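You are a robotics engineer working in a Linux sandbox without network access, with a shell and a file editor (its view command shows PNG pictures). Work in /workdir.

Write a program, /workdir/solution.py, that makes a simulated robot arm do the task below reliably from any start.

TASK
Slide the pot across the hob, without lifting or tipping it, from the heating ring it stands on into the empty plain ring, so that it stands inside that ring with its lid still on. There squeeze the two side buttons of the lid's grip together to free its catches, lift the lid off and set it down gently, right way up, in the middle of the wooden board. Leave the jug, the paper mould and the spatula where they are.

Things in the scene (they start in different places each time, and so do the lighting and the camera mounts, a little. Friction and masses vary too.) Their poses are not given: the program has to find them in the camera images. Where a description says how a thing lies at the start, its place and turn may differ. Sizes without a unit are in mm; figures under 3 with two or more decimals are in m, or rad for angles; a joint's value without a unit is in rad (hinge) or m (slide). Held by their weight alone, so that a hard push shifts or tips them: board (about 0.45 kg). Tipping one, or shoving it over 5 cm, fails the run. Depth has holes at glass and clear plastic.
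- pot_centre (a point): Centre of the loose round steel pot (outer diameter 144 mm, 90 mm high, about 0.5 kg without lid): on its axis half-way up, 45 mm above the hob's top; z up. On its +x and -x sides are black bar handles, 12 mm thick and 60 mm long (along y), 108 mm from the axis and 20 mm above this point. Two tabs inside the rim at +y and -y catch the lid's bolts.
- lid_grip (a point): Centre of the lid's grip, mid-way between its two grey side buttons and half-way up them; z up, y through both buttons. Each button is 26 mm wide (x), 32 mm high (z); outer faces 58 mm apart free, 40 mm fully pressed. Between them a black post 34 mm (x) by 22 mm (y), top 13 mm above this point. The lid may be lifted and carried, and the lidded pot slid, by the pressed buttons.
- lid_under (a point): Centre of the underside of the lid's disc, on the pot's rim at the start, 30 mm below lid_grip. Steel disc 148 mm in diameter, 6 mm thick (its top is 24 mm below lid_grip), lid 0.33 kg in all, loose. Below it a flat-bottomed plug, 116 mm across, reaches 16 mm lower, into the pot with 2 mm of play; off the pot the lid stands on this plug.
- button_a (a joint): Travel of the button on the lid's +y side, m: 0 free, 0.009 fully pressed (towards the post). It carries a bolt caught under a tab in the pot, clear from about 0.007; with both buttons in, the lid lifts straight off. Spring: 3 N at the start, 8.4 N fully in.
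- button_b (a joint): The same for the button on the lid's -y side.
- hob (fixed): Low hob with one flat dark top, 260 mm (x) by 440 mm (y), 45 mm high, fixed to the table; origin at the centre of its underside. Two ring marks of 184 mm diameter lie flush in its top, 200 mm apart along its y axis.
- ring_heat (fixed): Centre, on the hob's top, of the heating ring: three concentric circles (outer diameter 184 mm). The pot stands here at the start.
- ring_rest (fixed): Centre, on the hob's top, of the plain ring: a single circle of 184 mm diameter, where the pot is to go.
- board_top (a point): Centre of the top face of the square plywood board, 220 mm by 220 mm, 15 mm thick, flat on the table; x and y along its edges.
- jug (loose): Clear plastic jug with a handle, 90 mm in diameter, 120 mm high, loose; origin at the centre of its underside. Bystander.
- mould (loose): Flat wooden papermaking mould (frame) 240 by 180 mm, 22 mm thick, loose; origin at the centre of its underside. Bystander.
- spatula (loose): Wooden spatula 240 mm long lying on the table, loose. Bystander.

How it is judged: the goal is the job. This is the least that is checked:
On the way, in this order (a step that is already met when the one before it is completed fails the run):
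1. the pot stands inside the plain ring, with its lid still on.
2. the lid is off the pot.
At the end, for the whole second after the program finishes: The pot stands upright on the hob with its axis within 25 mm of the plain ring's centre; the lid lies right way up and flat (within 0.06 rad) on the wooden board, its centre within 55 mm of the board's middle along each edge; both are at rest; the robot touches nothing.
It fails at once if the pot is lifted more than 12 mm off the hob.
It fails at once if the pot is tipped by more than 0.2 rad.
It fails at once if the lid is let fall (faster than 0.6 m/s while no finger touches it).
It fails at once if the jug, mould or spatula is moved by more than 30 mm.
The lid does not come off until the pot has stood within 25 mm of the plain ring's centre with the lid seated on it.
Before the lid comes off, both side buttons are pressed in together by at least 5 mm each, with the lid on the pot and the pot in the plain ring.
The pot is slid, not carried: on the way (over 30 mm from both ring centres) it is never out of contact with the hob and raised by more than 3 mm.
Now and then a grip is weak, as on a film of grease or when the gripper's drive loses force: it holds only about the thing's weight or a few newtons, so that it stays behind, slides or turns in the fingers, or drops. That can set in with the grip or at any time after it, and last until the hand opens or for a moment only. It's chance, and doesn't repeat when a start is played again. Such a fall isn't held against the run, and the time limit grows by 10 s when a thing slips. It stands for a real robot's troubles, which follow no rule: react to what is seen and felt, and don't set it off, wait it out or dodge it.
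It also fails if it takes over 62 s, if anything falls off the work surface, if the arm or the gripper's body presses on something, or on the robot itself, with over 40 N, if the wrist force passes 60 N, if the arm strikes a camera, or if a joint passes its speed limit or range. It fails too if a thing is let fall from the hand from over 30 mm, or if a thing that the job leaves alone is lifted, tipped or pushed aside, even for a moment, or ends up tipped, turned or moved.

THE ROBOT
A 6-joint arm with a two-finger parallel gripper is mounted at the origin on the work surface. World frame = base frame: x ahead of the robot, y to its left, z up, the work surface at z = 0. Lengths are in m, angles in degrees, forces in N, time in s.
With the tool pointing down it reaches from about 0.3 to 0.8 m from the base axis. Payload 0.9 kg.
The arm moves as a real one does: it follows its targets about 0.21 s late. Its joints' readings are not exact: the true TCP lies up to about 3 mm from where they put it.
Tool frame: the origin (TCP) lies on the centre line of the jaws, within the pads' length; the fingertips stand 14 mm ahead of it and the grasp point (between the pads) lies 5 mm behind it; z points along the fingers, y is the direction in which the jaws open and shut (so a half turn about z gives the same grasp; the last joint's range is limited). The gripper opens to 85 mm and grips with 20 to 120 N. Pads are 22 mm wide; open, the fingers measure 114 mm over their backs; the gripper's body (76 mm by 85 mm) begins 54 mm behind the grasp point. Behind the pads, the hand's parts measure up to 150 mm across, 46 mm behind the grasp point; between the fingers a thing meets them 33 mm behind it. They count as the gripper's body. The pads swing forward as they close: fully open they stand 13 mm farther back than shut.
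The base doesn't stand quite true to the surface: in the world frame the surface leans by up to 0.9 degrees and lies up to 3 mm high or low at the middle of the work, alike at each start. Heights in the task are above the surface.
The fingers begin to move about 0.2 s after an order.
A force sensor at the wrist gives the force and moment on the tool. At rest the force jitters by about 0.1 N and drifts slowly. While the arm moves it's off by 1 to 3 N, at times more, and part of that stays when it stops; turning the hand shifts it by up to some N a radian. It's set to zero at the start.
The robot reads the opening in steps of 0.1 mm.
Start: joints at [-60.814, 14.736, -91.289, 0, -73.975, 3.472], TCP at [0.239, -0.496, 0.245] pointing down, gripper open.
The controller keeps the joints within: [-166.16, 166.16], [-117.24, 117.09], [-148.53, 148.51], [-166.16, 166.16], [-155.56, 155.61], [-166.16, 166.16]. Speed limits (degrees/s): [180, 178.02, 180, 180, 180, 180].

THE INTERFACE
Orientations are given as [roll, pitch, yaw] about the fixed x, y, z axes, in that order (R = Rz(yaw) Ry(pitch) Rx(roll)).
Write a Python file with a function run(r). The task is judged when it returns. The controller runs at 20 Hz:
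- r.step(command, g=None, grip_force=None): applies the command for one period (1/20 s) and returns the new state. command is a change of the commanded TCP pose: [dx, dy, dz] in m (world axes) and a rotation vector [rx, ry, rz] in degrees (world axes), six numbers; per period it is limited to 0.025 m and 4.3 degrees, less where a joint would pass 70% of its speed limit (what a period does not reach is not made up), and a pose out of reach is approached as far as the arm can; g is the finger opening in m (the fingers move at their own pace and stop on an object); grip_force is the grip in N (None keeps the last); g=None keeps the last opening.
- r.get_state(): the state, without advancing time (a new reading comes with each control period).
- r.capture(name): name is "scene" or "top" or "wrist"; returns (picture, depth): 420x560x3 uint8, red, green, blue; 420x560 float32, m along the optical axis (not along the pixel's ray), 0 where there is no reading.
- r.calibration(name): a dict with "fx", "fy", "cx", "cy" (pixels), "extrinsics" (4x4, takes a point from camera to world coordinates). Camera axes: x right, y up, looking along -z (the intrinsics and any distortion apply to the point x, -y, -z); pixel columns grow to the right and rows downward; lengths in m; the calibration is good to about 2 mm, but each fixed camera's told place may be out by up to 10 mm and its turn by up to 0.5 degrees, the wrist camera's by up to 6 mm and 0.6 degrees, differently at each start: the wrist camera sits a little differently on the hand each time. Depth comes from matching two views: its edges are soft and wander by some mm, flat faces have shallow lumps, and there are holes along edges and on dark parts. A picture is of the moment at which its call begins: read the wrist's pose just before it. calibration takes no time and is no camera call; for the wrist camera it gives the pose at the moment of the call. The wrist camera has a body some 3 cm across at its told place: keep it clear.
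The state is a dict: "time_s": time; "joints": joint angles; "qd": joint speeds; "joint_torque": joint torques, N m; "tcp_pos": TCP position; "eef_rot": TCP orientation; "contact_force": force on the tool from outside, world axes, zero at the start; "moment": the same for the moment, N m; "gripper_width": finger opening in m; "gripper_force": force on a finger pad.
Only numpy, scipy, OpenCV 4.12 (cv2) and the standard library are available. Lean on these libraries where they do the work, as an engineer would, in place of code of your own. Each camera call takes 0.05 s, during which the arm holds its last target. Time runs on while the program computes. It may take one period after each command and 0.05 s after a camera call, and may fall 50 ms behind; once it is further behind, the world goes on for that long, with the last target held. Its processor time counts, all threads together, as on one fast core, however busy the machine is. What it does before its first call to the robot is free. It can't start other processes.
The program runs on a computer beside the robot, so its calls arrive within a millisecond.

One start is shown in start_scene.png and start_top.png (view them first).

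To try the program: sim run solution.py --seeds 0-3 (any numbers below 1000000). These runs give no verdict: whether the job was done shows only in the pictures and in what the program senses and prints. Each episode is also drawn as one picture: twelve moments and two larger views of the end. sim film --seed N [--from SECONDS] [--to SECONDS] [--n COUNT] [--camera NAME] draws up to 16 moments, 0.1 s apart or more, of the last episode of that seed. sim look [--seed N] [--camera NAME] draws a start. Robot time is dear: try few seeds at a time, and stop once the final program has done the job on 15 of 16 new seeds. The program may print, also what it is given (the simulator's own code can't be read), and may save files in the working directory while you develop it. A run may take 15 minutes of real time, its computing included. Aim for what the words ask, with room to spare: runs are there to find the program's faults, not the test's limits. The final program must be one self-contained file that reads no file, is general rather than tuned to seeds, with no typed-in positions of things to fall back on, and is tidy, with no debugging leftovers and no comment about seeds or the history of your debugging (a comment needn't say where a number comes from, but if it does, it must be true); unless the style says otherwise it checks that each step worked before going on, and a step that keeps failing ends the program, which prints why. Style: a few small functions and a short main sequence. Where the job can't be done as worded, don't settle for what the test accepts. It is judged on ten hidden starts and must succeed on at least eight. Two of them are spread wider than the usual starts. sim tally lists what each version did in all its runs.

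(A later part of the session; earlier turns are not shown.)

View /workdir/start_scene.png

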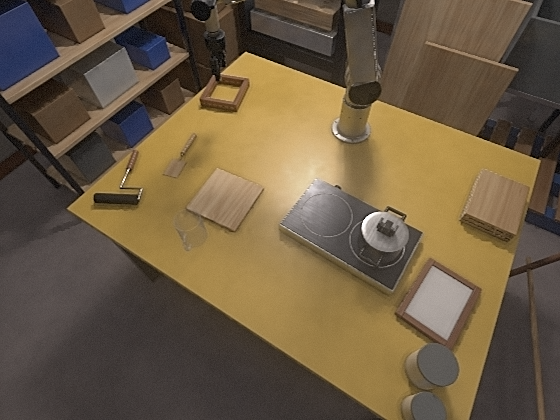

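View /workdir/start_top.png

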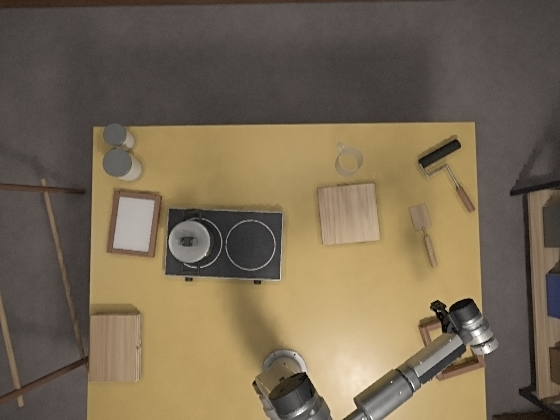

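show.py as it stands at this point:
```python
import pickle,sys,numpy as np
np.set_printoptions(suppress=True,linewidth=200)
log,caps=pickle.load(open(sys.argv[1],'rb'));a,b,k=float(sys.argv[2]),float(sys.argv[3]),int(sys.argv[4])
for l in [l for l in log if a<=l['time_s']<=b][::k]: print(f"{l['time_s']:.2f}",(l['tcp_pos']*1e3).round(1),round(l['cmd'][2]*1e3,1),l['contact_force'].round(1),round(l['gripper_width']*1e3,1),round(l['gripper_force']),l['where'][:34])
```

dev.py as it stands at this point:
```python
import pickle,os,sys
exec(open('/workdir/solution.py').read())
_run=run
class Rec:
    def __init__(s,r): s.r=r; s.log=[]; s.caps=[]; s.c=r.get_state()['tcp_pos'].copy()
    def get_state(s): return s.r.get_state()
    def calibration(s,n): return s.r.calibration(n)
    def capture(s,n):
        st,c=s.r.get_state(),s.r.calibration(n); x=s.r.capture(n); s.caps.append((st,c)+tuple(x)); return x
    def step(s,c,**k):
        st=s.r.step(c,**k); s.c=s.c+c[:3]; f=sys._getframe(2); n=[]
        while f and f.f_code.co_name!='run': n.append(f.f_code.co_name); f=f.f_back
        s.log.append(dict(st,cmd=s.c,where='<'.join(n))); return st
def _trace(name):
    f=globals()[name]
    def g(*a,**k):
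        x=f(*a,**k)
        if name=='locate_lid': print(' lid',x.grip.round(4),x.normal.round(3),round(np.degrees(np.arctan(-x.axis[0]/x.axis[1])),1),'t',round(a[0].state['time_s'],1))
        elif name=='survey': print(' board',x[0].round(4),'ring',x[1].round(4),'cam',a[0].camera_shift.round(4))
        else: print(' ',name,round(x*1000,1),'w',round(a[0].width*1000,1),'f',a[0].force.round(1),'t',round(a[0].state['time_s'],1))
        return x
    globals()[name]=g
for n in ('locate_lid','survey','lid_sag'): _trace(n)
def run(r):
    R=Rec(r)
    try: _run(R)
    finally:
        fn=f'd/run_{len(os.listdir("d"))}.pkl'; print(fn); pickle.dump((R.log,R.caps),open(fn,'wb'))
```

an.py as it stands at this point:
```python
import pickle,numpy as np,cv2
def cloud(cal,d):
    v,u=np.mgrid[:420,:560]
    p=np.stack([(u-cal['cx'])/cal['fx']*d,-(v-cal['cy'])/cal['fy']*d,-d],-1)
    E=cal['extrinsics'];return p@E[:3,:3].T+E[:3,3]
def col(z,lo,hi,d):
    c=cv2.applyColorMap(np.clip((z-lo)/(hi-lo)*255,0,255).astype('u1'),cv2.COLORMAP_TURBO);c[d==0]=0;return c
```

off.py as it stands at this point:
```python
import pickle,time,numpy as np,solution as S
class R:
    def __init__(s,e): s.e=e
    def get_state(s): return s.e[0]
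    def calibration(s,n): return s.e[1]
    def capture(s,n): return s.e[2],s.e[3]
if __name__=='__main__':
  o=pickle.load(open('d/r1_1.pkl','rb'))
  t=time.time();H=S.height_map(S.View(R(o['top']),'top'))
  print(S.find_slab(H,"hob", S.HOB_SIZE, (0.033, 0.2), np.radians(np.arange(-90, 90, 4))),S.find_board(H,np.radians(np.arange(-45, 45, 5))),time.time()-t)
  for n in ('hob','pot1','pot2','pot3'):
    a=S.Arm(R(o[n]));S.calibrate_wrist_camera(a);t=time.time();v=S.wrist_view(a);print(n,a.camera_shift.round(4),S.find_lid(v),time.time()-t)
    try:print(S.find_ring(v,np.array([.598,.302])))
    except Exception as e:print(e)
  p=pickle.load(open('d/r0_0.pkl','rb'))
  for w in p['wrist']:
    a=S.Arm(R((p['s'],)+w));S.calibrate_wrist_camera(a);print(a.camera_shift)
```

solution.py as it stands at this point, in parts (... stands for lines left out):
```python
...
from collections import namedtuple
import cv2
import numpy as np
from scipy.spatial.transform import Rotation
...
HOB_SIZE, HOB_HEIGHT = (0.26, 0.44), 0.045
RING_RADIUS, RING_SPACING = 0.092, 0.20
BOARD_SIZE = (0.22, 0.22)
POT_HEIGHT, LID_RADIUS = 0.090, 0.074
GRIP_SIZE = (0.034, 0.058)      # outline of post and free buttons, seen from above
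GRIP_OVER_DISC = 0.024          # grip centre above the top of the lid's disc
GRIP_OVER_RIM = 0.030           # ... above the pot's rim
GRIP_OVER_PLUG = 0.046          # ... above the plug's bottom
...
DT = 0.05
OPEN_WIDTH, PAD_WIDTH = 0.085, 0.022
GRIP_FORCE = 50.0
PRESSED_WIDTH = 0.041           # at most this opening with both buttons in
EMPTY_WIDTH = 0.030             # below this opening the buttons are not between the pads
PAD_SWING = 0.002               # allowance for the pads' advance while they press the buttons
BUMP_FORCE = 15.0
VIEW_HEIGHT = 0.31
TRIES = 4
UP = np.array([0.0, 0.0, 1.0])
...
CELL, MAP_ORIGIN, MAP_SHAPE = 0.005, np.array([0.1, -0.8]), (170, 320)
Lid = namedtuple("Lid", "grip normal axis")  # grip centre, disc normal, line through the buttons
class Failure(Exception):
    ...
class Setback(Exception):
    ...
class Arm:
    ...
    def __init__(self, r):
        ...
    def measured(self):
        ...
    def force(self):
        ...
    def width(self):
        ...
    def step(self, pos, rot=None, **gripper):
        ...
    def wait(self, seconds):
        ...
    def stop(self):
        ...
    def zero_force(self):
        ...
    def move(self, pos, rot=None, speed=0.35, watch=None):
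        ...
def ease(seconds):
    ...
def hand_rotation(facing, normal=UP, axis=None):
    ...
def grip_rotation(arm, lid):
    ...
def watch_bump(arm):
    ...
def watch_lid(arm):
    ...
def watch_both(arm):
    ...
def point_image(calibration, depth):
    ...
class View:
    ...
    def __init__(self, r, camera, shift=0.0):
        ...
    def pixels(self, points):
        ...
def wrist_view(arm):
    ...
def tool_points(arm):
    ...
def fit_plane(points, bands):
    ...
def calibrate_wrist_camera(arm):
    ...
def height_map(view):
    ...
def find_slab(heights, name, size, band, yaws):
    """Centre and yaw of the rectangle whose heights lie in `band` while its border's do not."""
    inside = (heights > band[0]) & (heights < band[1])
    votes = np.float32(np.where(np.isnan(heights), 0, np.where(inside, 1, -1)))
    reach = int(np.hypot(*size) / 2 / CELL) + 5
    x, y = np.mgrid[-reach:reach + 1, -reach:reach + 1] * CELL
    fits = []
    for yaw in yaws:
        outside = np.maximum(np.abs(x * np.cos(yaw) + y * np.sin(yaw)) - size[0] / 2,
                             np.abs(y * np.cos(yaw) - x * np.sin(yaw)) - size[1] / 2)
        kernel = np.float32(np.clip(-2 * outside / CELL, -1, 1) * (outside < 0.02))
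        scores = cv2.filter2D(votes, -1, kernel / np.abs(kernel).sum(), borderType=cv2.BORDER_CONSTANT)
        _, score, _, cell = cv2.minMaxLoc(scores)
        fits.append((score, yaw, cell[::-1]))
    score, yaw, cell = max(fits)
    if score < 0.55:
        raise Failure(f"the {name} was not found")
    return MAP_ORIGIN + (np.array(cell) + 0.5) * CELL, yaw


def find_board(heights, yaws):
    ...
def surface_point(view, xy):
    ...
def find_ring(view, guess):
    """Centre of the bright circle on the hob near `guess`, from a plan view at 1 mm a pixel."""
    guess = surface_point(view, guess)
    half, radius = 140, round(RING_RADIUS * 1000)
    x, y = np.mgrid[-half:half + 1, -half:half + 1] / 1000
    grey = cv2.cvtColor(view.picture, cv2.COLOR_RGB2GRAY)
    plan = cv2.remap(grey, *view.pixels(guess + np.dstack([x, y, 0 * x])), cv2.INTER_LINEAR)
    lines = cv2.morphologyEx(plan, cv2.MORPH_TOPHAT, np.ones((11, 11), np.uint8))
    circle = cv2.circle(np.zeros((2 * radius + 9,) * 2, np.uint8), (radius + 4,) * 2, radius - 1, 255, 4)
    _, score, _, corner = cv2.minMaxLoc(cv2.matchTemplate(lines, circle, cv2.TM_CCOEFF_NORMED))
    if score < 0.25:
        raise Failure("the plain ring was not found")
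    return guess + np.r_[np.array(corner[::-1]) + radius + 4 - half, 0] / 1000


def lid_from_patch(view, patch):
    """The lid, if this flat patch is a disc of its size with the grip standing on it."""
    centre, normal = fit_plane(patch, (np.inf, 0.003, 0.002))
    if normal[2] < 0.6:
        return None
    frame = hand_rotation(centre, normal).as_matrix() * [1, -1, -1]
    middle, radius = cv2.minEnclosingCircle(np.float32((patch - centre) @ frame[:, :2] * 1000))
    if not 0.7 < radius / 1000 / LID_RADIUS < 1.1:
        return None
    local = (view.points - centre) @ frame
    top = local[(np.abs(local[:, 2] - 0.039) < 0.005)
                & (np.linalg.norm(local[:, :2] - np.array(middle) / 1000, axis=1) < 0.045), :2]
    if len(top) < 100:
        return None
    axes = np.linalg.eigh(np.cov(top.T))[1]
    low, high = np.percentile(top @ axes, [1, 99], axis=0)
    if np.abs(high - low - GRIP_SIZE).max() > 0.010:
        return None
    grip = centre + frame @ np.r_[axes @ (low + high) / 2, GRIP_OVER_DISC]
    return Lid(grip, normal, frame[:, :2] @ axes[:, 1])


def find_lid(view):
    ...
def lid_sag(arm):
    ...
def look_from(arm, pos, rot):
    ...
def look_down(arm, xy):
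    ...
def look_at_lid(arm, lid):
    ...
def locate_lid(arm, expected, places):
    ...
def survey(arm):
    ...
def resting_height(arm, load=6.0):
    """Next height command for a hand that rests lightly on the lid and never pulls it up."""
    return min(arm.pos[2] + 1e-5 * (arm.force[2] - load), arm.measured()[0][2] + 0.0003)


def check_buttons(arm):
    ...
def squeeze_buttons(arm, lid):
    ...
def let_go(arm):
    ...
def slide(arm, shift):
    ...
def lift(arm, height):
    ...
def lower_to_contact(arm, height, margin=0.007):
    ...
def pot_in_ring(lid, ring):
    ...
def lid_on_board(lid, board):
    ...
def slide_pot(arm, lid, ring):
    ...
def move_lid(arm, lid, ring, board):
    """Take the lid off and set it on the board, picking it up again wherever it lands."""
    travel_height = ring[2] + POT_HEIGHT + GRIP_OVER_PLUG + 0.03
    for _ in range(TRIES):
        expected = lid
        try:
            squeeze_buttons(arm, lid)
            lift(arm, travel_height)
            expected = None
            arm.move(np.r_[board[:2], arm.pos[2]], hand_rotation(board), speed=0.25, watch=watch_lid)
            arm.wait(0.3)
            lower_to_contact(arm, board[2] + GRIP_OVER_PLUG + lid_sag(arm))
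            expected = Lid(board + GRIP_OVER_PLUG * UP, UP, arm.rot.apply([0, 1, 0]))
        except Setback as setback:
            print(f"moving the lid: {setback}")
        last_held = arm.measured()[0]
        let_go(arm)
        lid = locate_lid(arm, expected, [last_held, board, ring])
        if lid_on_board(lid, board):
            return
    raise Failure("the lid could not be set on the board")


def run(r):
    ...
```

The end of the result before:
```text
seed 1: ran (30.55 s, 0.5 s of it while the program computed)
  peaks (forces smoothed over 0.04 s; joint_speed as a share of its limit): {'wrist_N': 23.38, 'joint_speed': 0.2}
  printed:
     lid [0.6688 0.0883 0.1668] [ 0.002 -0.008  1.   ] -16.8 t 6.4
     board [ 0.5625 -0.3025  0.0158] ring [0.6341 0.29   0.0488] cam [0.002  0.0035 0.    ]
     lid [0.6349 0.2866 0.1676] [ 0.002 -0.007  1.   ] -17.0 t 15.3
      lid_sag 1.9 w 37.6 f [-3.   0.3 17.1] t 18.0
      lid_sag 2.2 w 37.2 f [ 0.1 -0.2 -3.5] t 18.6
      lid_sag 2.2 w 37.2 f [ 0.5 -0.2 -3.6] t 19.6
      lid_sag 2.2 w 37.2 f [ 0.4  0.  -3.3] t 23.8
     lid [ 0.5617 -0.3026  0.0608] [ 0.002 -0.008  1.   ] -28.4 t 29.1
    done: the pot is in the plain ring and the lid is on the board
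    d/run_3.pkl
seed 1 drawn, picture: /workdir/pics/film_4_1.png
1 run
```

```bash
cd /workdir; python3 show.py d/run_3.pkl 8.2 14.5 2; echo;python3 show.py d/run_3.pkl 16.8 19 2; echo; python3 show.py d/run_3.pkl 24.6 28 2
```

View /workdir/pics/film_4_1.png

```text
8.22 [668.9  87.6 166.4] 165.4 [0.4 0.7 0.5] 66.3 0 zero_force<squeeze_buttons<slide_p
8.32 [668.9  87.6 166.3] 165.6 [0.5 0.8 0.4] 62.0 0 squeeze_buttons<slide_pot
8.43 [668.9  87.6 166.2] 166.0 [0.4 0.5 0.4] 62.0 0 squeeze_buttons<slide_pot
8.53 [668.9  87.7 166.2] 166.4 [-0.   1.3  0.6] 58.2 0 squeeze_buttons<slide_pot
8.62 [669.   87.6 166.4] 166.8 [0.3 0.6 9.7] 52.0 5 squeeze_buttons<slide_pot
8.72 [669.   87.6 166.4] 167.2 [ 0.1  0.7 13.3] 45.9 7 squeeze_buttons<slide_pot
8.82 [669.   87.6 166.6] 167.4 [-2.4 -2.1 19.1] 39.8 11 squeeze_buttons<slide_pot
8.93 [669.1  87.6 167.3] 167.4 [-2.9 -1.1 18.3] 37.7 49 wait<squeeze_buttons<slide_pot
9.03 [669.1  87.6 167.3] 167.4 [-2.7 -1.  18.3] 37.7 49 wait<squeeze_buttons<slide_pot
9.12 [669.1  87.6 167.3] 167.4 [-2.9 -0.9 18.3] 37.7 49 wait<squeeze_buttons<slide_pot
9.22 [669.1  87.6 167.3] 166.2 [-2.7 -1.  18.3] 37.7 49 slide<slide_pot
9.32 [669.1  87.6 167.3] 166.2 [-2.8 -1.  18.4] 37.7 49 slide<slide_pot
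9.43 [669.1  87.6 167.3] 166.2 [-2.9 -0.9 18.3] 37.7 49 slide<slide_pot
9.53 [669.1  87.6 167.3] 166.2 [-2.9 -1.1 18.3] 37.7 49 slide<slide_pot
9.62 [669.1  87.7 167.3] 166.2 [-0.7 -3.1 17.8] 37.7 48 slide<slide_pot
9.72 [669.   88.9 167.4] 166.2 [ 0.8 -3.3 16.6] 37.6 48 slide<slide_pot
9.82 [668.9  91.4 167.4] 166.2 [ 0.9 -4.4 16.1] 37.6 48 slide<slide_pot
9.93 [668.4  94.9 167.4] 166.2 [ 0.7 -4.1 16.1] 37.6 48 slide<slide_pot
10.03 [667.9  99.  167.4] 166.3 [ 1.2 -4.4 16.8] 37.6 49 slide<slide_pot
10.12 [667.2 103.7 167.4] 166.3 [ 1.4 -4.4 18. ] 37.6 49 slide<slide_pot
10.22 [666.3 108.8 167.4] 166.3 [ 1.4 -4.7 18.2] 37.6 49 slide<slide_pot
10.32 [665.4 114.3 167.4] 166.3 [ 1.6 -5.1 19.1] 37.6 49 slide<slide_pot
10.43 [664.4 120.3 167.5] 166.3 [ 1.4 -4.6 19.8] 37.6 49 slide<slide_pot
10.53 [663.2 126.7 167.5] 166.3 [ 1.3 -5.  20.2] 37.6 49 slide<slide_pot
10.62 [661.9 133.2 167.5] 166.4 [ 2.3 -5.4 19.9] 37.6 50 slide<slide_pot
10.72 [660.5 140.1 167.5] 166.4 [ 1.5 -5.4 21. ] 37.6 50 slide<slide_pot
10.82 [659.1 147.4 167.6] 166.4 [ 1.2 -3.3 16.8] 37.6 49 slide<slide_pot
10.93 [657.5 154.9 167.7] 166.5 [ 1.4 -3.4 11.7] 37.6 49 slide<slide_pot
11.03 [656.  162.7 167.7] 166.6 [ 0.7 -3.  10.7] 37.5 49 slide<slide_pot
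11.12 [654.9 170.5 167.8] 166.6 [ 1.1 -3.1 10.4] 37.5 49 slide<slide_pot
11.22 [653.8 178.4 167.8] 166.7 [ 0.6 -3.1 10.9] 37.5 49 slide<slide_pot
11.32 [652.6 186.3 167.9] 166.7 [ 1.  -2.3 10.8] 37.5 49 slide<slide_pot
11.43 [651.3 194.1 167.9] 166.7 [ 1.1 -3.1 10.3] 37.5 49 slide<slide_pot
11.53 [650.  201.9 167.9] 166.8 [ 1.2 -3.4 10.5] 37.5 49 slide<slide_pot
11.62 [648.7 209.6 167.9] 166.8 [ 0.8 -3.3 10.5] 37.5 49 slide<slide_pot
11.72 [647.4 217.2 168. ] 166.8 [ 0.9 -3.4 10.8] 37.5 49 slide<slide_pot
11.82 [646.2 224.5 168. ] 166.9 [ 1.  -2.9 11. ] 37.5 49 slide<slide_pot
11.93 [645.  231.7 168. ] 166.9 [ 1.3 -3.  11.1] 37.5 49 slide<slide_pot
12.03 [643.9 238.5 168.1] 166.9 [ 1.6 -3.3 10.8] 37.5 49 slide<slide_pot
12.12 [642.8 245.1 168.1] 167.0 [ 1.4 -2.8 10.5] 37.5 49 slide<slide_pot
12.22 [641.7 251.3 168.1] 167.0 [ 0.6 -2.4 11.5] 37.5 49 slide<slide_pot
12.32 [640.7 257.1 168.1] 167.0 [ 1.4 -3.3 10.7] 37.5 49 slide<slide_pot
12.43 [639.8 262.5 168.2] 167.0 [ 0.8 -3.  11.4] 37.5 49 slide<slide_pot
12.53 [639.  267.4 168.2] 167.1 [ 0.8 -2.8 11.4] 37.5 49 slide<slide_pot
12.62 [638.3 271.8 168.2] 167.1 [ 1.  -2.6 11. ] 37.5 49 slide<slide_pot
12.72 [637.6 275.7 168.2] 167.1 [ 0.6 -3.1 11.1] 37.5 49 slide<slide_pot
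12.82 [637.1 278.9 168.2] 167.1 [ 0.9 -2.8 10.9] 37.5 49 slide<slide_pot
12.93 [636.6 281.5 168.2] 167.1 [ 1.4 -2.9 11. ] 37.5 49 slide<slide_pot
13.03 [636.3 283.3 168.3] 167.1 [ 0.8 -3.  11.1] 37.5 49 slide<slide_pot
13.12 [636.1 284.5 168.3] 167.1 [ 1.2 -2.7 11. ] 37.5 49 slide<slide_pot
13.22 [636.  285.  168.3] 167.1 [ 1.  -3.  10.8] 37.5 49 slide<slide_pot
13.32 [636.  285.1 168.3] 167.1 [ 1.1 -2.9 10.7] 37.5 49 slide<slide_pot
13.43 [636.  285.2 168.3] 167.1 [ 1.1 -3.  10.7] 37.5 49 slide<slide_pot
13.53 [636.  285.2 168.3] 167.1 [ 1.1 -3.  10.7] 37.5 49 let_go<slide_pot
13.62 [636.  285.2 168.3] 167.1 [ 1.3 -2.9 10.9] 37.5 49 let_go<slide_pot
13.72 [635.3 285.9 166.5] 167.1 [ 1.2  0.5 -3.3] 50.8 5 let_go<slide_pot
13.82 [634.5 287.  165.8] 167.1 [ 0.8  0.7 -0.8] 65.4 0 let_go<slide_pot
13.93 [633.7 288.  165.8] 167.1 [ 0.3  1.  -0.5] 79.0 0 let_go<slide_pot
14.03 [633.6 288.7 166.2] 168.5 [ 0.5  0.6 -0.3] 85.0 0 move<let_go<slide_pot
14.12 [633.7 289.  166.9] 177.5 [ 0.5  0.9 -0.2] 85.0 0 move<let_go<slide_pot
14.22 [633.4 288.9 169.1] 190.5 [ 0.5  0.8 -0.1] 85.0 0 move<let_go<slide_pot
14.32 [633.3 288.9 176.9] 202.1 [ 0.   0.8 -0.4] 85.0 0 move<let_go<slide_pot
14.43 [634.  289.2 189.7] 207.1 [ 0.8  0.7 -0.2] 85.0 0 move<let_go<slide_pot

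16.82 [634.5 286.5 171. ] 167.5 [ 0.2  0.7 -0.5] 85.0 0 wait<squeeze_buttons<move_lid
16.93 [634.6 286.5 169.1] 167.5 [ 0.4  0.7 -0.1] 85.0 0 wait<squeeze_buttons<move_lid
17.02 [634.7 286.6 168.6] 167.5 [0.1 0.6 0.1] 72.7 0 zero_force<squeeze_buttons<move_li
17.12 [634.7 286.6 168.4] 167.5 [0.2 0.8 0.2] 62.1 0 zero_force<squeeze_buttons<move_li
17.23 [634.7 286.6 168.3] 167.9 [ 0.1  0.8 -0. ] 62.0 0 squeeze_buttons<move_lid
17.32 [634.7 286.6 168.3] 168.3 [0.1 0.8 0.1] 62.0 0 squeeze_buttons<move_lid
17.43 [634.9 286.5 168.4] 168.7 [-0.2  0.4  6.8] 55.2 4 squeeze_buttons<move_lid
17.52 [635.  286.4 168.6] 169.1 [-0.2  0.8 11.2] 49.0 6 squeeze_buttons<move_lid
17.62 [635.  286.3 168.7] 169.5 [-0.8  1.1 14.6] 42.8 8 squeeze_buttons<move_lid
17.73 [635.2 286.3 169.5] 169.5 [-4.2  1.4 18.4] 37.6 48 wait<squeeze_buttons<move_lid
17.82 [635.2 286.3 169.5] 169.5 [-2.9  0.9 17.1] 37.6 49 wait<squeeze_buttons<move_lid
17.93 [635.2 286.3 169.5] 169.5 [-2.9  0.9 17.2] 37.6 49 wait<squeeze_buttons<move_lid
18.02 [635.2 286.3 169.5] 169.5 [-2.8  0.9 17.2] 37.6 49 wait<squeeze_buttons<move_lid
18.18 [635.2 286.3 169.5] 173.5 [-2.9  0.8 17.2] 37.6 49 move<lift<move_lid
18.27 [635.1 286.3 169.6] 177.4 [0.5 2.3 8.9] 37.4 49 move<lift<move_lid
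18.38 [634.4 285.9 169.8] 177.4 [ 1.7  0.9 -1.3] 37.2 50 wait<lift<move_lid
18.48 [633.3 285.4 170.7] 177.4 [ 0.7  0.3 -3.5] 37.2 50 wait<lift<move_lid
18.57 [633.5 285.5 173. ] 177.4 [ 0.2  0.7 -3.5] 37.2 50 wait<lift<move_lid
18.73 [634.4 285.9 176.1] 178.0 [ 0.6  0.2 -3.2] 37.2 50 move<lift<move_lid
18.82 [634.5 286.  177.2] 182.5 [ 0.7  0.5 -3.4] 37.2 50 move<lift<move_lid
18.93 [634.5 286.  179.4] 189.5 [ 0.6  0.3 -3.4] 37.2 50 move<lift<move_lid

24.62 [ 562.5 -302.6  160.4] 131.7 [ 0.2  0.8 -3.8] 37.2 50 move<lower_to_contact<move_lid
24.73 [ 562.5 -302.6  145.9] 117.3 [ 0.9  0.8 -3.2] 37.2 50 move<lower_to_contact<move_lid
24.82 [ 562.4 -302.6  131.3] 103.9 [ 0.3  1.  -3.5] 37.2 50 move<lower_to_contact<move_lid
24.93 [ 562.4 -302.6  117.2] 92.0 [ 0.6  0.7 -3.7] 37.2 50 move<lower_to_contact<move_lid
25.02 [ 562.4 -302.6  104.2] 82.3 [ 0.9  0.3 -3.2] 37.2 50 move<lower_to_contact<move_lid
25.12 [ 562.3 -302.5   92.8] 75.2 [ 0.9  0.6 -3.1] 37.2 50 move<lower_to_contact<move_lid
25.23 [ 562.2 -302.5   83.5] 71.4 [ 0.3  0.6 -3.4] 37.2 50 move<lower_to_contact<move_lid
25.32 [ 562.2 -302.5   76.9] 70.9 [ 0.7  0.5 -3.2] 37.2 50 wait<lower_to_contact<move_lid
25.43 [ 562.2 -302.5   73.5] 70.9 [ 0.   0.5 -3.2] 37.2 50 wait<lower_to_contact<move_lid
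25.52 [ 562.4 -302.6   72.4] 70.9 [ 0.5  0.5 -3.4] 37.2 50 wait<lower_to_contact<move_lid
25.62 [ 562.5 -302.7   72.1] 70.2 [ 0.6  0.5 -3.3] 37.2 50 lower_to_contact<move_lid
25.73 [ 562.5 -302.7   71.7] 69.5 [ 0.8  0.6 -3.1] 37.2 50 lower_to_contact<move_lid
25.82 [ 562.4 -302.7   70.9] 68.8 [ 0.6  0.7 -3. ] 37.2 50 lower_to_contact<move_lid
25.93 [ 562.3 -302.6   70.1] 68.1 [ 0.7  0.9 -3.2] 37.2 50 lower_to_contact<move_lid
26.02 [ 562.3 -302.6   69.4] 67.4 [ 0.7  0.5 -3.3] 37.2 50 lower_to_contact<move_lid
26.12 [ 562.3 -302.6   68.7] 66.7 [ 0.5  0.5 -3.4] 37.2 50 lower_to_contact<move_lid
26.23 [ 562.3 -302.6   68. ] 66.0 [ 0.5  0.7 -3.4] 37.2 50 lower_to_contact<move_lid
26.32 [ 562.3 -302.6   67.3] 65.3 [ 0.8  0.7 -3.3] 37.2 50 lower_to_contact<move_lid
26.43 [ 562.3 -302.6   66.6] 64.6 [ 0.4  0.4 -3.3] 37.2 50 lower_to_contact<move_lid
26.52 [ 562.3 -302.6   65.9] 63.9 [ 0.4  0.4 -3.4] 37.2 50 lower_to_contact<move_lid
26.62 [ 562.3 -302.6   65.1] 63.2 [ 0.4  0.5 -3.3] 37.2 50 lower_to_contact<move_lid
26.73 [ 562.3 -302.6   64.5] 62.5 [ 0.4  0.4 -3.1] 37.2 50 lower_to_contact<move_lid
26.82 [ 562.3 -302.6   63.7] 61.8 [ 0.3  0.3 -3. ] 37.2 50 lower_to_contact<move_lid
26.93 [ 562.3 -302.7   63.2] 61.1 [ 0.2 -0.1  0. ] 37.2 51 lower_to_contact<move_lid
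27.02 [ 562.4 -302.7   63. ] 62.9 [-0.7 -0.2  2.7] 37.2 52 stop<lower_to_contact<move_lid
27.12 [ 562.4 -302.8   62.9] 62.9 [-0.1  0.8  3.4] 37.2 52 stop<lower_to_contact<move_lid
27.23 [ 562.4 -302.8   62.9] 62.9 [-0.   0.8  3.4] 37.2 52 let_go<move_lid
27.32 [ 562.4 -302.8   62.9] 62.9 [-0.   1.   3.3] 37.2 52 let_go<move_lid
27.43 [ 562.3 -302.7   62.8] 62.9 [ 1.   0.5 -2.3] 43.1 7 let_go<move_lid
27.52 [ 562.  -302.8   62.6] 62.9 [ 0.3  0.2 -3.1] 57.8 3 let_go<move_lid
27.62 [ 562.  -302.8   62.7] 62.9 [ 0.4  0.3 -0.1] 72.0 0 let_go<move_lid
27.73 [ 562.  -302.9   62.7] 62.9 [0.5 0.4 0.2] 84.4 0 let_go<move_lid
27.82 [ 562.  -302.9   62.7] 68.0 [0.4 0.4 0.4] 85.0 0 move<let_go<move_lid
27.93 [ 561.  -302.4   62.9] 79.6 [ 0.3  0.5 -0.3] 85.0 0 move<let_go<move_lid
```

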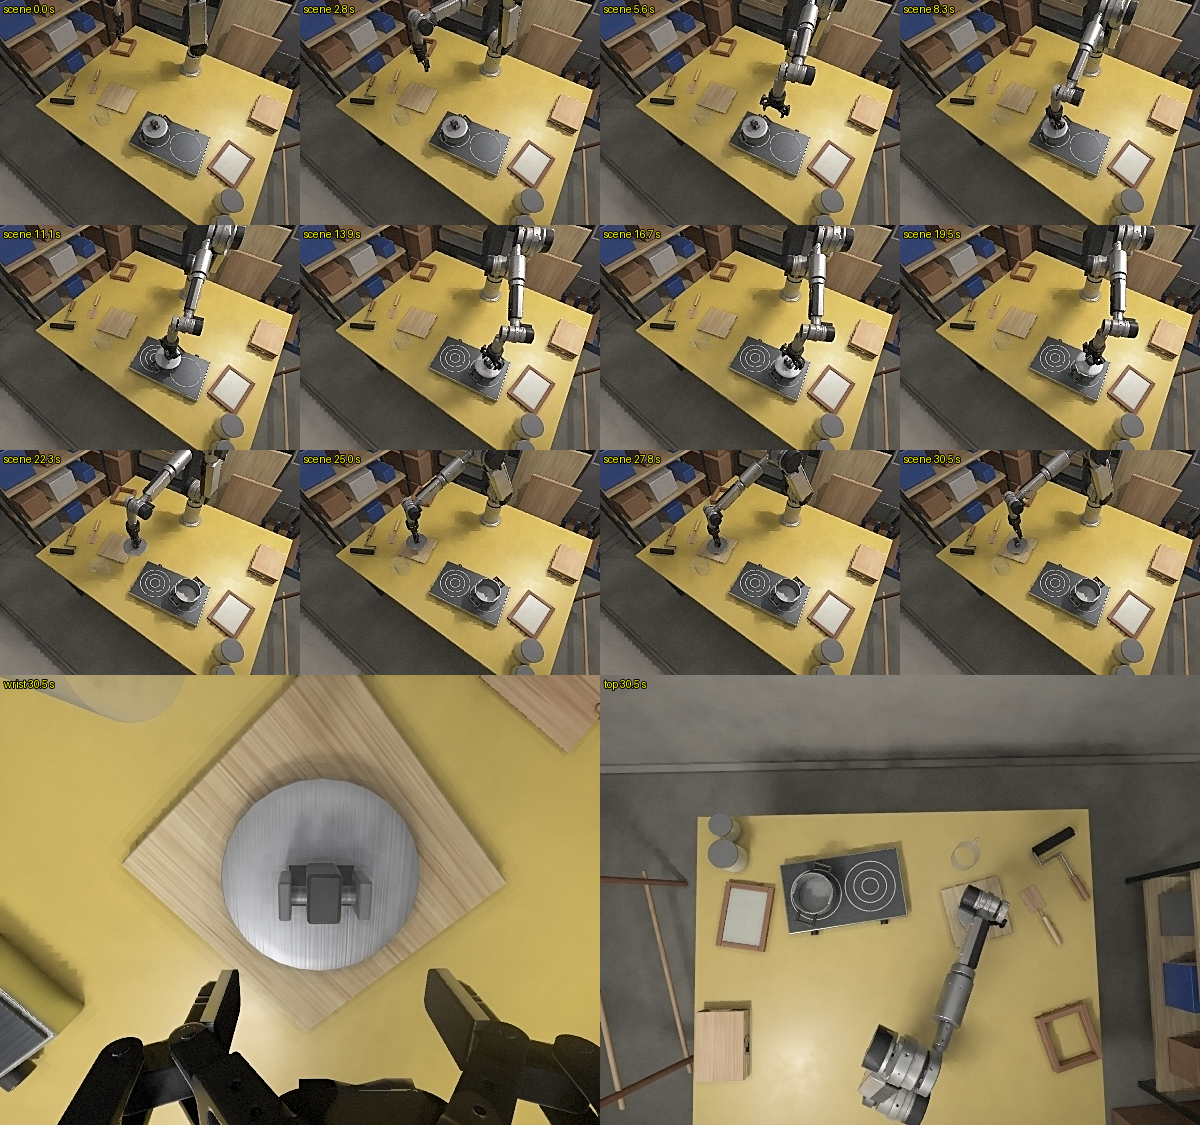

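```bash
cd /workdir; sed -i 's/arm.measured()\[0\]\[2\] + 0.0003)/arm.measured()[0][2] + 0.0007)/' solution.py; sim run dev.py --seeds 3-8
```

```text
seed 3: ran (29.52 s, 0.78 s of it while the program computed)
  peaks (forces smoothed over 0.04 s; joint_speed as a share of its limit): {'wrist_N': 24.53, 'joint_speed': 0.21}
  printed:
     lid [0.5865 0.0656 0.1666] [ 0.002 -0.009  1.   ] -13.3 t 6.2
     board [ 0.5225 -0.2525  0.0151] ring [0.577  0.2634 0.0477] cam [-0.0004 -0.0008  0.    ]
     lid [0.577  0.2604 0.1674] [ 0.001 -0.009  1.   ] -14.3 t 15.0
      lid_sag 1.4 w 37.6 f [-2.  -0.1 17.6] t 17.7
      lid_sag 1.8 w 37.2 f [ 0.9  0.2 -2.4] t 18.3
      lid_sag 1.8 w 37.2 f [ 0.1  0.1 -2.9] t 19.3
      lid_sag 1.8 w 37.2 f [ 0.7  0.4 -2.8] t 23.0
     lid [ 0.522  -0.2529  0.061 ] [ 0.001 -0.01   1.   ] -26.1 t 28.1
    done: the pot is in the plain ring and the lid is on the board
    d/run_6.pkl
seed 4: ran (29.57 s, 0.67 s of it while the program computed)
  peaks (forces smoothed over 0.04 s; joint_speed as a share of its limit): {'wrist_N': 23.2, 'joint_speed': 0.27}
  printed:
     lid [ 0.6455 -0.0289  0.1599] [ 0.004 -0.003  1.   ] 25.3 t 5.9
     board [ 0.5025 -0.3675  0.0089] ring [0.662  0.163  0.0415] cam [-0.001  -0.0006  0.    ]
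     lid [0.6617 0.162  0.1608] [ 0.004 -0.003  1.   ] 24.1 t 14.7
      lid_sag 2.0 w 37.9 f [-2.8 -0.6 16.8] t 17.4
      lid_sag 2.2 w 37.6 f [ 0.6  0.4 -3.4] t 18.0
      lid_sag 2.2 w 37.6 f [ 0.4  0.4 -3.2] t 19.0
      lid_sag 2.3 w 37.6 f [ 0.2  0.3 -3.5] t 22.9
     lid [ 0.5023 -0.3685  0.0541] [ 0.002 -0.009  1.   ] -35.9 t 28.2
    done: the pot is in the plain ring and the lid is on the board
    d/run_5.pkl
seed 5: ran (28.19 s, 0.59 s of it while the program computed)
  peaks (forces smoothed over 0.04 s; joint_speed as a share of its limit): {'wrist_N': 22.44, 'joint_speed': 0.24}
  printed:
     lid [0.6668 0.1994 0.1625] [-0.    -0.002  1.   ] -11.3 t 6.1
     board [ 0.5525 -0.2775  0.0104] ring [ 0.646  -0.0064  0.042 ] cam [-0.0038 -0.0019  0.    ]
     lid [ 0.6448 -0.0051  0.1615] [-0.    -0.002  1.   ] -12.7 t 15.0
      lid_sag 1.7 w 37.8 f [-2.   0.  15.8] t 17.7
      lid_sag 1.9 w 37.5 f [-0.2 -0.  -3.6] t 18.3
      lid_sag 2.0 w 37.5 f [-0.3 -0.  -3.5] t 19.2
      lid_sag 1.9 w 37.5 f [ 0.1 -0.2 -3.3] t 21.6
     lid [ 0.5518 -0.2778  0.056 ] [ 0.    -0.002  1.   ] -25.5 t 26.8
    done: the pot is in the plain ring and the lid is on the board
    d/run_4.pkl
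seed 6: ran (28.34 s, 0.64 s of it while the program computed)
  peaks (forces smoothed over 0.04 s; joint_speed as a share of its limit): {'wrist_N': 23.97, 'joint_speed': 0.36}
  printed:
     lid [0.6705 0.1256 0.1694] [ 0.001 -0.009  1.   ] -31.8 t 5.7
     board [ 0.3525 -0.2775  0.0175] ring [ 0.654  -0.0784  0.0486] cam [-0.0002 -0.0023  0.    ]
     lid [ 0.6538 -0.0762  0.1685] [ 0.002 -0.009  1.   ] -33.0 t 14.7
      lid_sag 1.8 w 37.4 f [-2.1  0.7 17.3] t 17.5
      lid_sag 2.1 w 37.0 f [-0.2  0.2 -3.1] t 18.1
      lid_sag 2.1 w 37.0 f [-0.3 -0.1 -3.6] t 19.0
      lid_sag 2.0 w 37.0 f [-0.1  0.2 -3. ] t 21.8
     lid [ 0.3526 -0.2775  0.063 ] [ 0.001 -0.009  1.   ] -37.3 t 26.9
    done: the pot is in the plain ring and the lid is on the board
    d/run_7.pkl
seed 7: ran (31.47 s, 0.68 s of it while the program computed)
  peaks (forces smoothed over 0.04 s; joint_speed as a share of its limit): {'wrist_N': 24.57, 'joint_speed': 0.21}
  printed:
     lid [0.5641 0.1473 0.1661] [0.004 0.002 1.   ] 29.1 t 6.7
     board [ 0.5275 -0.3925  0.0136] ring [0.578  0.347  0.0465] cam [-0.0001  0.0012  0.    ]
     lid [0.5779 0.3451 0.1669] [0.003 0.002 1.   ] 28.2 t 15.7
      lid_sag 1.5 w 37.6 f [-2.5 -1.8 17. ] t 18.5
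      lid_sag 1.8 w 37.2 f [ 0.2  0.1 -3.5] t 19.1
      lid_sag 1.9 w 37.2 f [-0.2  0.2 -3.3] t 20.0
      lid_sag 1.9 w 37.2 f [ 0.8 -0.  -2.8] t 25.0
     lid [ 0.5273 -0.3927  0.0595] [ 0.007 -0.007  1.   ] -37.5 t 30.1
    done: the pot is in the plain ring and the lid is on the board
    d/run_9.pkl
seed 8: ran (30.12 s, 0.42 s of it while the program computed)
  peaks (forces smoothed over 0.04 s; joint_speed as a share of its limit): {'wrist_N': 24.26, 'joint_speed': 0.36}
  printed:
     lid [0.5945 0.3909 0.1672] [0.002 0.001 1.   ] -12.0 t 6.6
     board [ 0.4425 -0.3125  0.0139] ring [0.618  0.186  0.0471] cam [0.0016 0.0016 0.    ]
     lid [0.6167 0.1869 0.1664] [0.002 0.001 1.   ] -12.1 t 15.5
      lid_sag 1.6 w 37.6 f [-3.8  1.  18.4] t 18.3
      lid_sag 2.1 w 37.2 f [-0.4 -0.1 -3.1] t 18.9
      lid_sag 2.1 w 37.2 f [-0.3 -0.1 -3.4] t 19.8
      lid_sag 2.1 w 37.2 f [-0.4 -0.5 -3.4] t 23.6
     lid [ 0.4418 -0.3128  0.0597] [ 0.005 -0.001  1.   ] -35.7 t 28.8
    done: the pot is in the plain ring and the lid is on the board
    d/run_8.pkl
seed 3 drawn, picture: /workdir/pics/film_10_3.png
seed 4 drawn, picture: /workdir/pics/film_10_4.png
seed 5 drawn, picture: /workdir/pics/film_10_5.png
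seed 6 drawn, picture: /workdir/pics/film_10_6.png
seed 7 drawn, picture: /workdir/pics/film_10_7.png
seed 8 drawn, picture: /workdir/pics/film_10_8.png
6 run
```

```bash
cd /workdir; mk(){ cat > drop_$1.py <<E
exec(open('/workdir/dev.py').read())
_step=Rec.step; G={'n':-1}
_sv=survey
def survey(a):
    x=_sv(a); G['board'],G['ring']=x[0],x[1]; return x
def step(s,c,**k):
    st=s.r.get_state(); p=st['tcp_pos']
    if G['n']<0 and 'ring' in G and st['gripper_width']<.042 and p[2]>.2:
        dr=np.linalg.norm((p-G['ring'])[:2]); db=np.linalg.norm((p-G['board'])[:2])
        if $2: G['n']=0; print('  injected drop',st['time_s'],p)
    if 0<=G['n']<=5:
        k=dict(g=0.07 if G['n']<5 else 0.0); G['n']+=1
    return _step(s,c,**k)
Rec.step=step
E
}; mk a "dr>0.02"; mk b "dr>0.05"; mk c "db<0.19"; sim run drop_a.py --seeds 3; sim run drop_b.py --seeds 5; sim run drop_c.py --seeds 8
```

```text
seed 3: ran (30.21 s, 0.91 s of it while the program computed)
  peaks (forces smoothed over 0.04 s; joint_speed as a share of its limit): {'wrist_N': 25.27, 'joint_speed': 0.23}
  printed:
     lid [0.5864 0.0655 0.1666] [ 0.001 -0.009  1.   ] -14.4 t 6.0
     board [ 0.5225 -0.2525  0.0151] ring [0.577  0.2634 0.0477] cam [-0.0003 -0.0008  0.    ]
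     lid [0.5773 0.2605 0.1674] [ 0.001 -0.009  1.   ] -14.7 t 14.7
      lid_sag 1.4 w 37.6 f [-3.4  0.2 18.4] t 17.4
      lid_sag 1.8 w 37.2 f [ 0.1 -0.2 -3.3] t 18.0
      lid_sag 1.8 w 37.2 f [ 0.4  0.4 -3.5] t 19.0
      injected drop 19.8167 [0.57489625 0.24042098 0.2146872 ]
    moving the lid: the lid slipped out of the fingers
    stopped: the lid is not to be seen right way up
    d/run_10.pkl
seed 3 drawn, picture: /workdir/pics/film_11_3.png
1 run
seed 5: ran (37.76 s, 0.56 s of it while the program computed)
  peaks (forces smoothed over 0.04 s; joint_speed as a share of its limit): {'wrist_N': 24.97, 'joint_speed': 0.24}
  printed:
     lid [0.6666 0.1993 0.1625] [-0.001 -0.002  1.   ] -11.6 t 6.0
     board [ 0.5525 -0.2775  0.0104] ring [ 0.646  -0.0064  0.0421] cam [-0.0038 -0.0018  0.    ]
     lid [ 0.6453 -0.0053  0.1615] [-0.001 -0.002  1.   ] -12.3 t 14.9
      lid_sag 1.7 w 37.8 f [-2.6  0.6 16.7] t 17.6
      lid_sag 1.9 w 37.5 f [-0.9 -0.3 -3.2] t 18.2
      lid_sag 1.9 w 37.5 f [-0.6  0.1 -3.2] t 19.2
      injected drop 20.1583 [ 0.62606235 -0.0619156   0.20900184]
    moving the lid: the lid slipped out of the fingers
     lid [ 0.5849 -0.2048  0.0565] [ 0.001 -0.003  1.   ] -22.9 t 25.2
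      lid_sag -0.3 w 38.0 f [-2.1  0.2 19. ] t 27.9
      lid_sag 0.2 w 37.6 f [ 0.1 -0.1 -3. ] t 28.5
      lid_sag 0.2 w 37.6 f [-0.2 -0.3 -3.3] t 29.5
      lid_sag 0.1 w 37.6 f [ 0.1 -0.2 -3.1] t 31.4
     lid [ 0.5516 -0.2772  0.0561] [ 0.001 -0.003  1.   ] -26.4 t 36.3
    done: the pot is in the plain ring and the lid is on the board
    d/run_11.pkl
seed 5 drawn, picture: /workdir/pics/film_12_5.png
1 run
seed 8: ran (39.88 s, 0.93 s of it while the program computed)
  peaks (forces smoothed over 0.04 s; joint_speed as a share of its limit): {'wrist_N': 32.38, 'joint_speed': 0.36}
  printed:
     lid [0.5947 0.3909 0.1672] [0.002 0.002 1.   ] -11.0 t 6.5
     board [ 0.4425 -0.3125  0.0139] ring [0.618  0.186  0.0471] cam [0.0017 0.0017 0.    ]
     lid [0.617  0.1868 0.1664] [0.002 0.002 1.   ] -11.2 t 15.4
      lid_sag 1.5 w 37.6 f [-4.2 -0.3 18.7] t 18.2
      lid_sag 2.1 w 37.2 f [-0.1 -0.1 -3.1] t 18.8
      lid_sag 2.0 w 37.2 f [-0.3  0.1 -3.4] t 19.8
      injected drop 22.15 [ 0.50522613 -0.13348387  0.21408244]
    moving the lid: the lid slipped out of the fingers
     lid [ 0.4543 -0.2849  0.0599] [ 0.005 -0.001  1.   ] -34.4 t 27.6
      lid_sag 0.1 w 37.7 f [ 0.5  5.4 20. ] t 30.3
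      lid_sag 0.5 w 37.3 f [ 0.2  0.1 -3.5] t 30.9
      lid_sag 0.5 w 37.3 f [ 0.4  0.3 -3.4] t 31.8
      lid_sag 0.4 w 37.3 f [-0.1  0.  -3.3] t 33.5
     lid [ 0.4409 -0.3141  0.0597] [ 0.005 -0.001  1.   ] -35.3 t 38.4
    done: the pot is in the plain ring and the lid is on the board
    d/run_12.pkl
seed 8 drawn, picture: /workdir/pics/film_13_8.png
1 run
```

```bash
cd /workdir; sim film --seed 3 --from 19.8 --to 21.3 --n 12; python3 -c "
import pickle,cv2,numpy as np
from an import *
l,c=pickle.load(open('d/run_10.pkl','rb'))
cv2.imwrite('m.png',np.vstack([np.hstack([x[2][...,::-1] for x in c[-3:]]),np.hstack([col(cloud(x[1],x[3])[...,2],0,.2,x[3]) for x in c[-3:]])]))"; python3 show.py d/run_11.pkl 20.1 25.3 4
```

View /workdir/m.png

```text
picture: /workdir/pics/part_0_3.png
20.11 [629.1 -52.7 209. ] 208.0 [-0.3 -0.5 -2.3] 37.5 50 step<move<move_lid
20.31 [615.7 -92.4 209. ] 208.0 [-0.3  0.6 -3.5] 37.5 50 step<move<move_lid
20.51 [ 600.5 -137.2  209.1] 208.0 [ 0.7  0.2 -3. ] 58.1 2 step<move<move_lid
20.71 [ 585.5 -182.7  210.1] 208.0 [-0.3 -1.9 -1.1] 57.0 0 step<move<move_lid
20.91 [ 570.8 -223.6  210. ] 208.0 [ 0.2 -1.2  0.6] 26.7 0 step<move<move_lid
21.11 [ 560.6 -250.5  210.6] 208.0 [ 0.  -0.7  0.8] 0.2 0 step<let_go<move_lid
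21.31 [ 560.  -254.8  209.3] 208.0 [ 0.5 -0.4  0.4] 28.5 0 step<let_go<move_lid
21.51 [ 560.1 -255.4  208.7] 208.0 [ 0.3 -0.3  0.2] 58.2 0 step<let_go<move_lid
21.71 [ 559.8 -255.9  208.6] 208.0 [ 0.3 -0.2  0.3] 84.5 0 step<let_go<move_lid
21.91 [ 559.4 -256.   209.7] 224.7 [ 0.1 -0.  -0.1] 85.0 0 step<move<let_go<move_lid
22.11 [ 559.4 -256.   224.3] 246.6 [ 0.3  0.4 -0.5] 85.0 0 step<move<let_go<move_lid
22.31 [ 559.9 -256.3  244.8] 259.3 [ 0.2 -0.1  0.1] 85.0 0 step<move<locate_lid<g<move_lid
22.51 [ 559.4 -256.1  262.6] 291.3 [-0.5 -1.  -0.4] 85.0 0 step<move<locate_lid<g<move_lid
22.71 [ 559.9 -256.4  292.3] 310.0 [ 0.  -0.1  0.2] 85.0 0 step<move<locate_lid<g<move_lid
22.91 [ 558.7 -255.9  307.7] 310.0 [-0.3 -0.6 -0.7] 85.0 0 step<move<look_from<look_down<loca
23.11 [ 549.4 -241.4  311. ] 310.0 [ 0.3 -0.8 -0.5] 85.0 0 step<move<look_from<look_down<loca
23.31 [ 538.3 -218.9  312. ] 310.0 [-1.5  0.3 -0.5] 85.0 0 step<wait<look_from<look_down<loca
23.51 [ 534.1 -210.3  311.3] 310.0 [-0.1 -0.2  0.1] 85.0 0 step<wait<look_from<look_down<loca
23.71 [ 533.4 -209.4  310.3] 310.0 [-0.2 -0.5 -0.1] 85.0 0 step<wait<look_from<look_down<loca
24.04 [ 533.9 -209.   309. ] 289.5 [-0.2 -0.8  0.8] 85.0 0 step<move<look_from<look_at_lid<lo
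24.24 [ 538.5 -207.4  288.4] 241.5 [-0.5  0.   0.5] 85.0 0 step<move<look_from<look_at_lid<lo
24.44 [ 547.1 -204.4  241.7] 186.0 [ 0.4  0.4 -1.2] 85.0 0 step<move<look_from<look_at_lid<lo
24.64 [ 556.7 -200.8  188.8] 143.1 [ 0.9 -0.1 -1.3] 85.0 0 step<move<look_from<look_at_lid<lo
24.84 [ 563.2 -197.8  148.2] 131.1 [ 0.4 -0.8 -0.7] 85.0 0 step<wait<look_from<look_at_lid<lo
25.04 [ 565.7 -197.   134.7] 131.1 [ 0.  -0.3  0. ] 85.0 0 step<wait<look_from<look_at_lid<lo
25.24 [ 566.3 -197.   132.9] 131.1 [ 0.2 -0.6 -0. ] 85.0 0 step<wait<look_from<look_at_lid<lo
```

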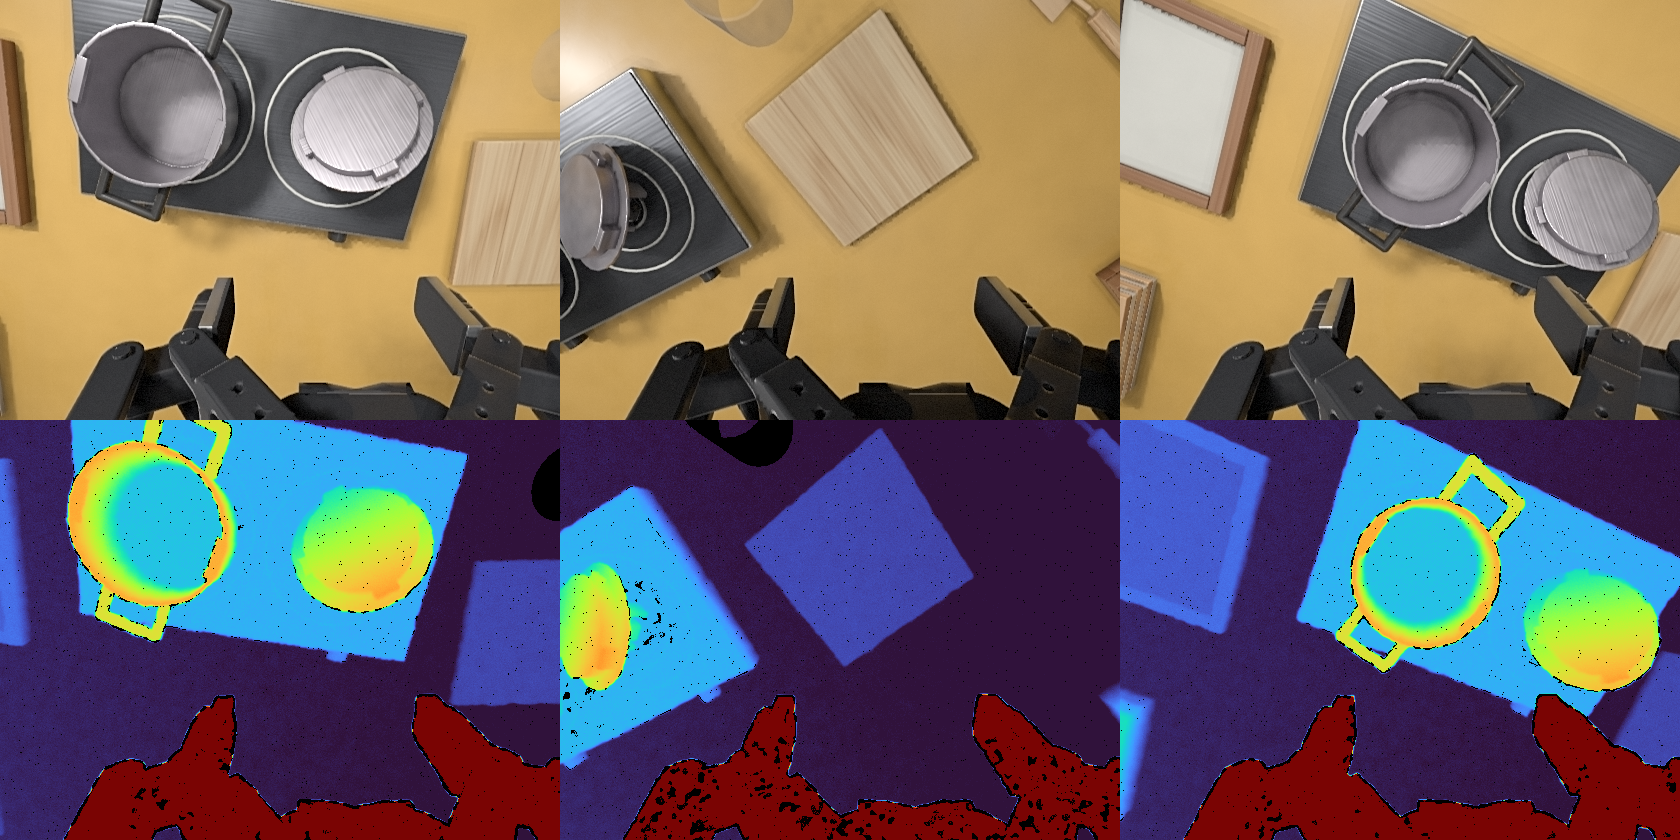

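```bash
cd /workdir; python3 - <<'E'
s=open('solution.py').read()
s=s.replace("            lift(arm, travel_height)","            lift(arm, travel_height + LID_RADIUS * np.hypot(*lid.normal[:2]))")
s=s.replace("GRIP_SIZE).max() > 0.010","GRIP_SIZE).max() > 0.012")
open('solution.py','w').write(s)
E
cat > marg.py <<'E'
import pickle,glob,sys,numpy as np
from off import R
src=open('solution.py').read()
src=src.replace("    if score < 0.55","    print(name,round(score,2),end=' | ')\n    if score < 0.55").replace("    if score < 0.25","    print('ring',round(score,2),end=' | ')\n    if score < 0.25")
src=src.replace("    if np.abs(high - low","    print('r',round(radius),'grip',((high-low)*1e3).round(),len(top),end=' | ')\n    if np.abs(high - low")
exec(src)
for f in sorted(glob.glob('d/run_*.pkl'),key=lambda f:int(f[6:-4]))[int(sys.argv[1]):]:
    l,c=pickle.load(open(f,'rb'));print(f,end=' ')
    H=height_map(View(R(c[0]),'top'))
    hob,hy=find_slab(H,"hob", HOB_SIZE, (0.033, 0.2), np.radians(np.arange(-90, 90, 4)));b,by=find_board(H,np.radians(np.arange(-45, 45, 5)))
    H2=H.copy();i,j=((b-MAP_ORIGIN)/CELL).astype(int);H2[max(i-30,0):i+30,j-30:j+30]=0
    try: find_slab(H2,'2nd',BOARD_SIZE,(0.008,0.026),np.radians(np.arange(-45, 45, 5)))
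    except Failure: pass
    find_board(height_map(View(R(c[2]),'wrist')),by+np.radians([-3,0,3]))
    v=View(R(c[3]),'wrist');lid=find_lid(v);al=np.array([-np.sin(hy),np.cos(hy)]);g=hob+al*np.sign((hob-lid.grip[:2])@al)*.1
    r=find_ring(v,g);find_lid(View(R(c[4]),'wrist'));print(((r[:2]-g)*1e3).round())
E
python3 marg.py 0
sed 's/dr>0.02/dr>0.19/' drop_a.py > drop_d.py; sim run drop_d.py --seeds 3
```

```text
d/run_2.pkl hob 0.93 | board 0.94 | 2nd 0.71 | board 0.98 | r 68 grip [32. 58.] 1370 | ring 0.78 | r 70 grip [32. 57.] 2442 | [-10.  -6.]
d/run_3.pkl hob 0.94 | board 0.94 | 2nd 0.71 | board 0.97 | r 69 grip [31. 57.] 1624 | ring 0.78 | r 69 grip [32. 56.] 2436 | [  6. -14.]
d/run_4.pkl hob 0.94 | board 0.93 | 2nd 0.72 | board 0.98 | r 69 grip [31. 57.] 1704 | ring 0.8 | r 69 grip [31. 56.] 2470 | [ 1. -5.]
d/run_5.pkl hob 0.94 | board 0.94 | 2nd 0.74 | board 1.0 | r 69 grip [31. 57.] 1480 | ring 0.82 | r 69 grip [31. 56.] 2463 | [10.  1.]
d/run_6.pkl hob 0.96 | board 0.94 | 2nd 0.73 | board 0.97 | r 69 grip [31. 58.] 1547 | ring 0.73 | r 69 grip [31. 56.] 2479 | [-1. 10.]
d/run_7.pkl hob 0.96 | board 0.94 | 2nd 0.72 | board 0.97 | r 69 grip [31. 57.] 1714 | ring 0.83 | r 69 grip [31. 56.] 2509 | [0. 2.]
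d/run_8.pkl hob 0.93 | board 0.92 | 2nd 0.68 | board 0.98 | r 69 grip [31. 58.] 1779 | ring 0.73 | r 70 grip [31. 57.] 2534 | [-7.  4.]
d/run_9.pkl hob 0.94 | board 0.96 | 2nd 0.69 | board 0.98 | r 68 grip [32. 57.] 1406 | ring 0.78 | r 69 grip [31. 56.] 2472 | [-5.  1.]
d/run_10.pkl hob 0.96 | board 0.94 | 2nd 0.73 | board 0.97 | r 69 grip [31. 58.] 1588 | ring 0.73 | r 70 grip [31. 57.] 2501 | [-1. 10.]
d/run_11.pkl hob 0.94 | board 0.93 | 2nd 0.72 | board 0.98 | r 69 grip [31. 57.] 1726 | ring 0.81 | r 70 grip [31. 57.] 2484 | [ 1. -5.]
d/run_12.pkl hob 0.93 | board 0.92 | 2nd 0.68 | board 0.98 | r 69 grip [31. 58.] 1776 | ring 0.73 | r 70 grip [31. 56.] 2511 | [-7.  4.]
seed 3: ran (39.38 s, 0.62 s of it while the program computed)
  peaks (forces smoothed over 0.04 s; joint_speed as a share of its limit): {'wrist_N': 25.48, 'joint_speed': 0.25}
  printed:
     lid [0.5865 0.0655 0.1666] [ 0.002 -0.009  1.   ] -14.0 t 5.9
     board [ 0.5225 -0.2525  0.0151] ring [0.577  0.2634 0.0477] cam [-0.0003 -0.0008  0.    ]
     lid [0.5771 0.2604 0.1674] [ 0.001 -0.009  1.   ] -15.2 t 14.7
      lid_sag 1.4 w 37.6 f [-1.9 -0.4 16.9] t 17.4
      lid_sag 1.7 w 37.2 f [ 0.1  0.2 -3.2] t 18.0
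      lid_sag 1.8 w 37.2 f [ 0.4  0.4 -3.7] t 18.9
      injected drop 20.7083 [0.55620052 0.06430625 0.21497642]
    moving the lid: the lid slipped out of the fingers
     lid [ 0.5293 -0.101   0.0705] [ 0.019 -0.555  0.832] -20.7 t 25.9
      lid_sag 0.3 w 37.7 f [ -2.4 -11.5  19.9] t 28.6
      lid_sag 0.8 w 37.3 f [ 0.   0.6 -3.1] t 29.2
      lid_sag 0.7 w 37.3 f [ 0.4  0.1 -2.7] t 30.1
      lid_sag 0.8 w 37.2 f [ 0.2 -0.1 -3.3] t 32.6
     lid [ 0.5225 -0.2528  0.061 ] [ 0.001 -0.009  1.   ] -26.3 t 37.9
    done: the pot is in the plain ring and the lid is on the board
    d/run_13.pkl
seed 3 drawn, picture: /workdir/pics/film_14_3.png
1 run
```

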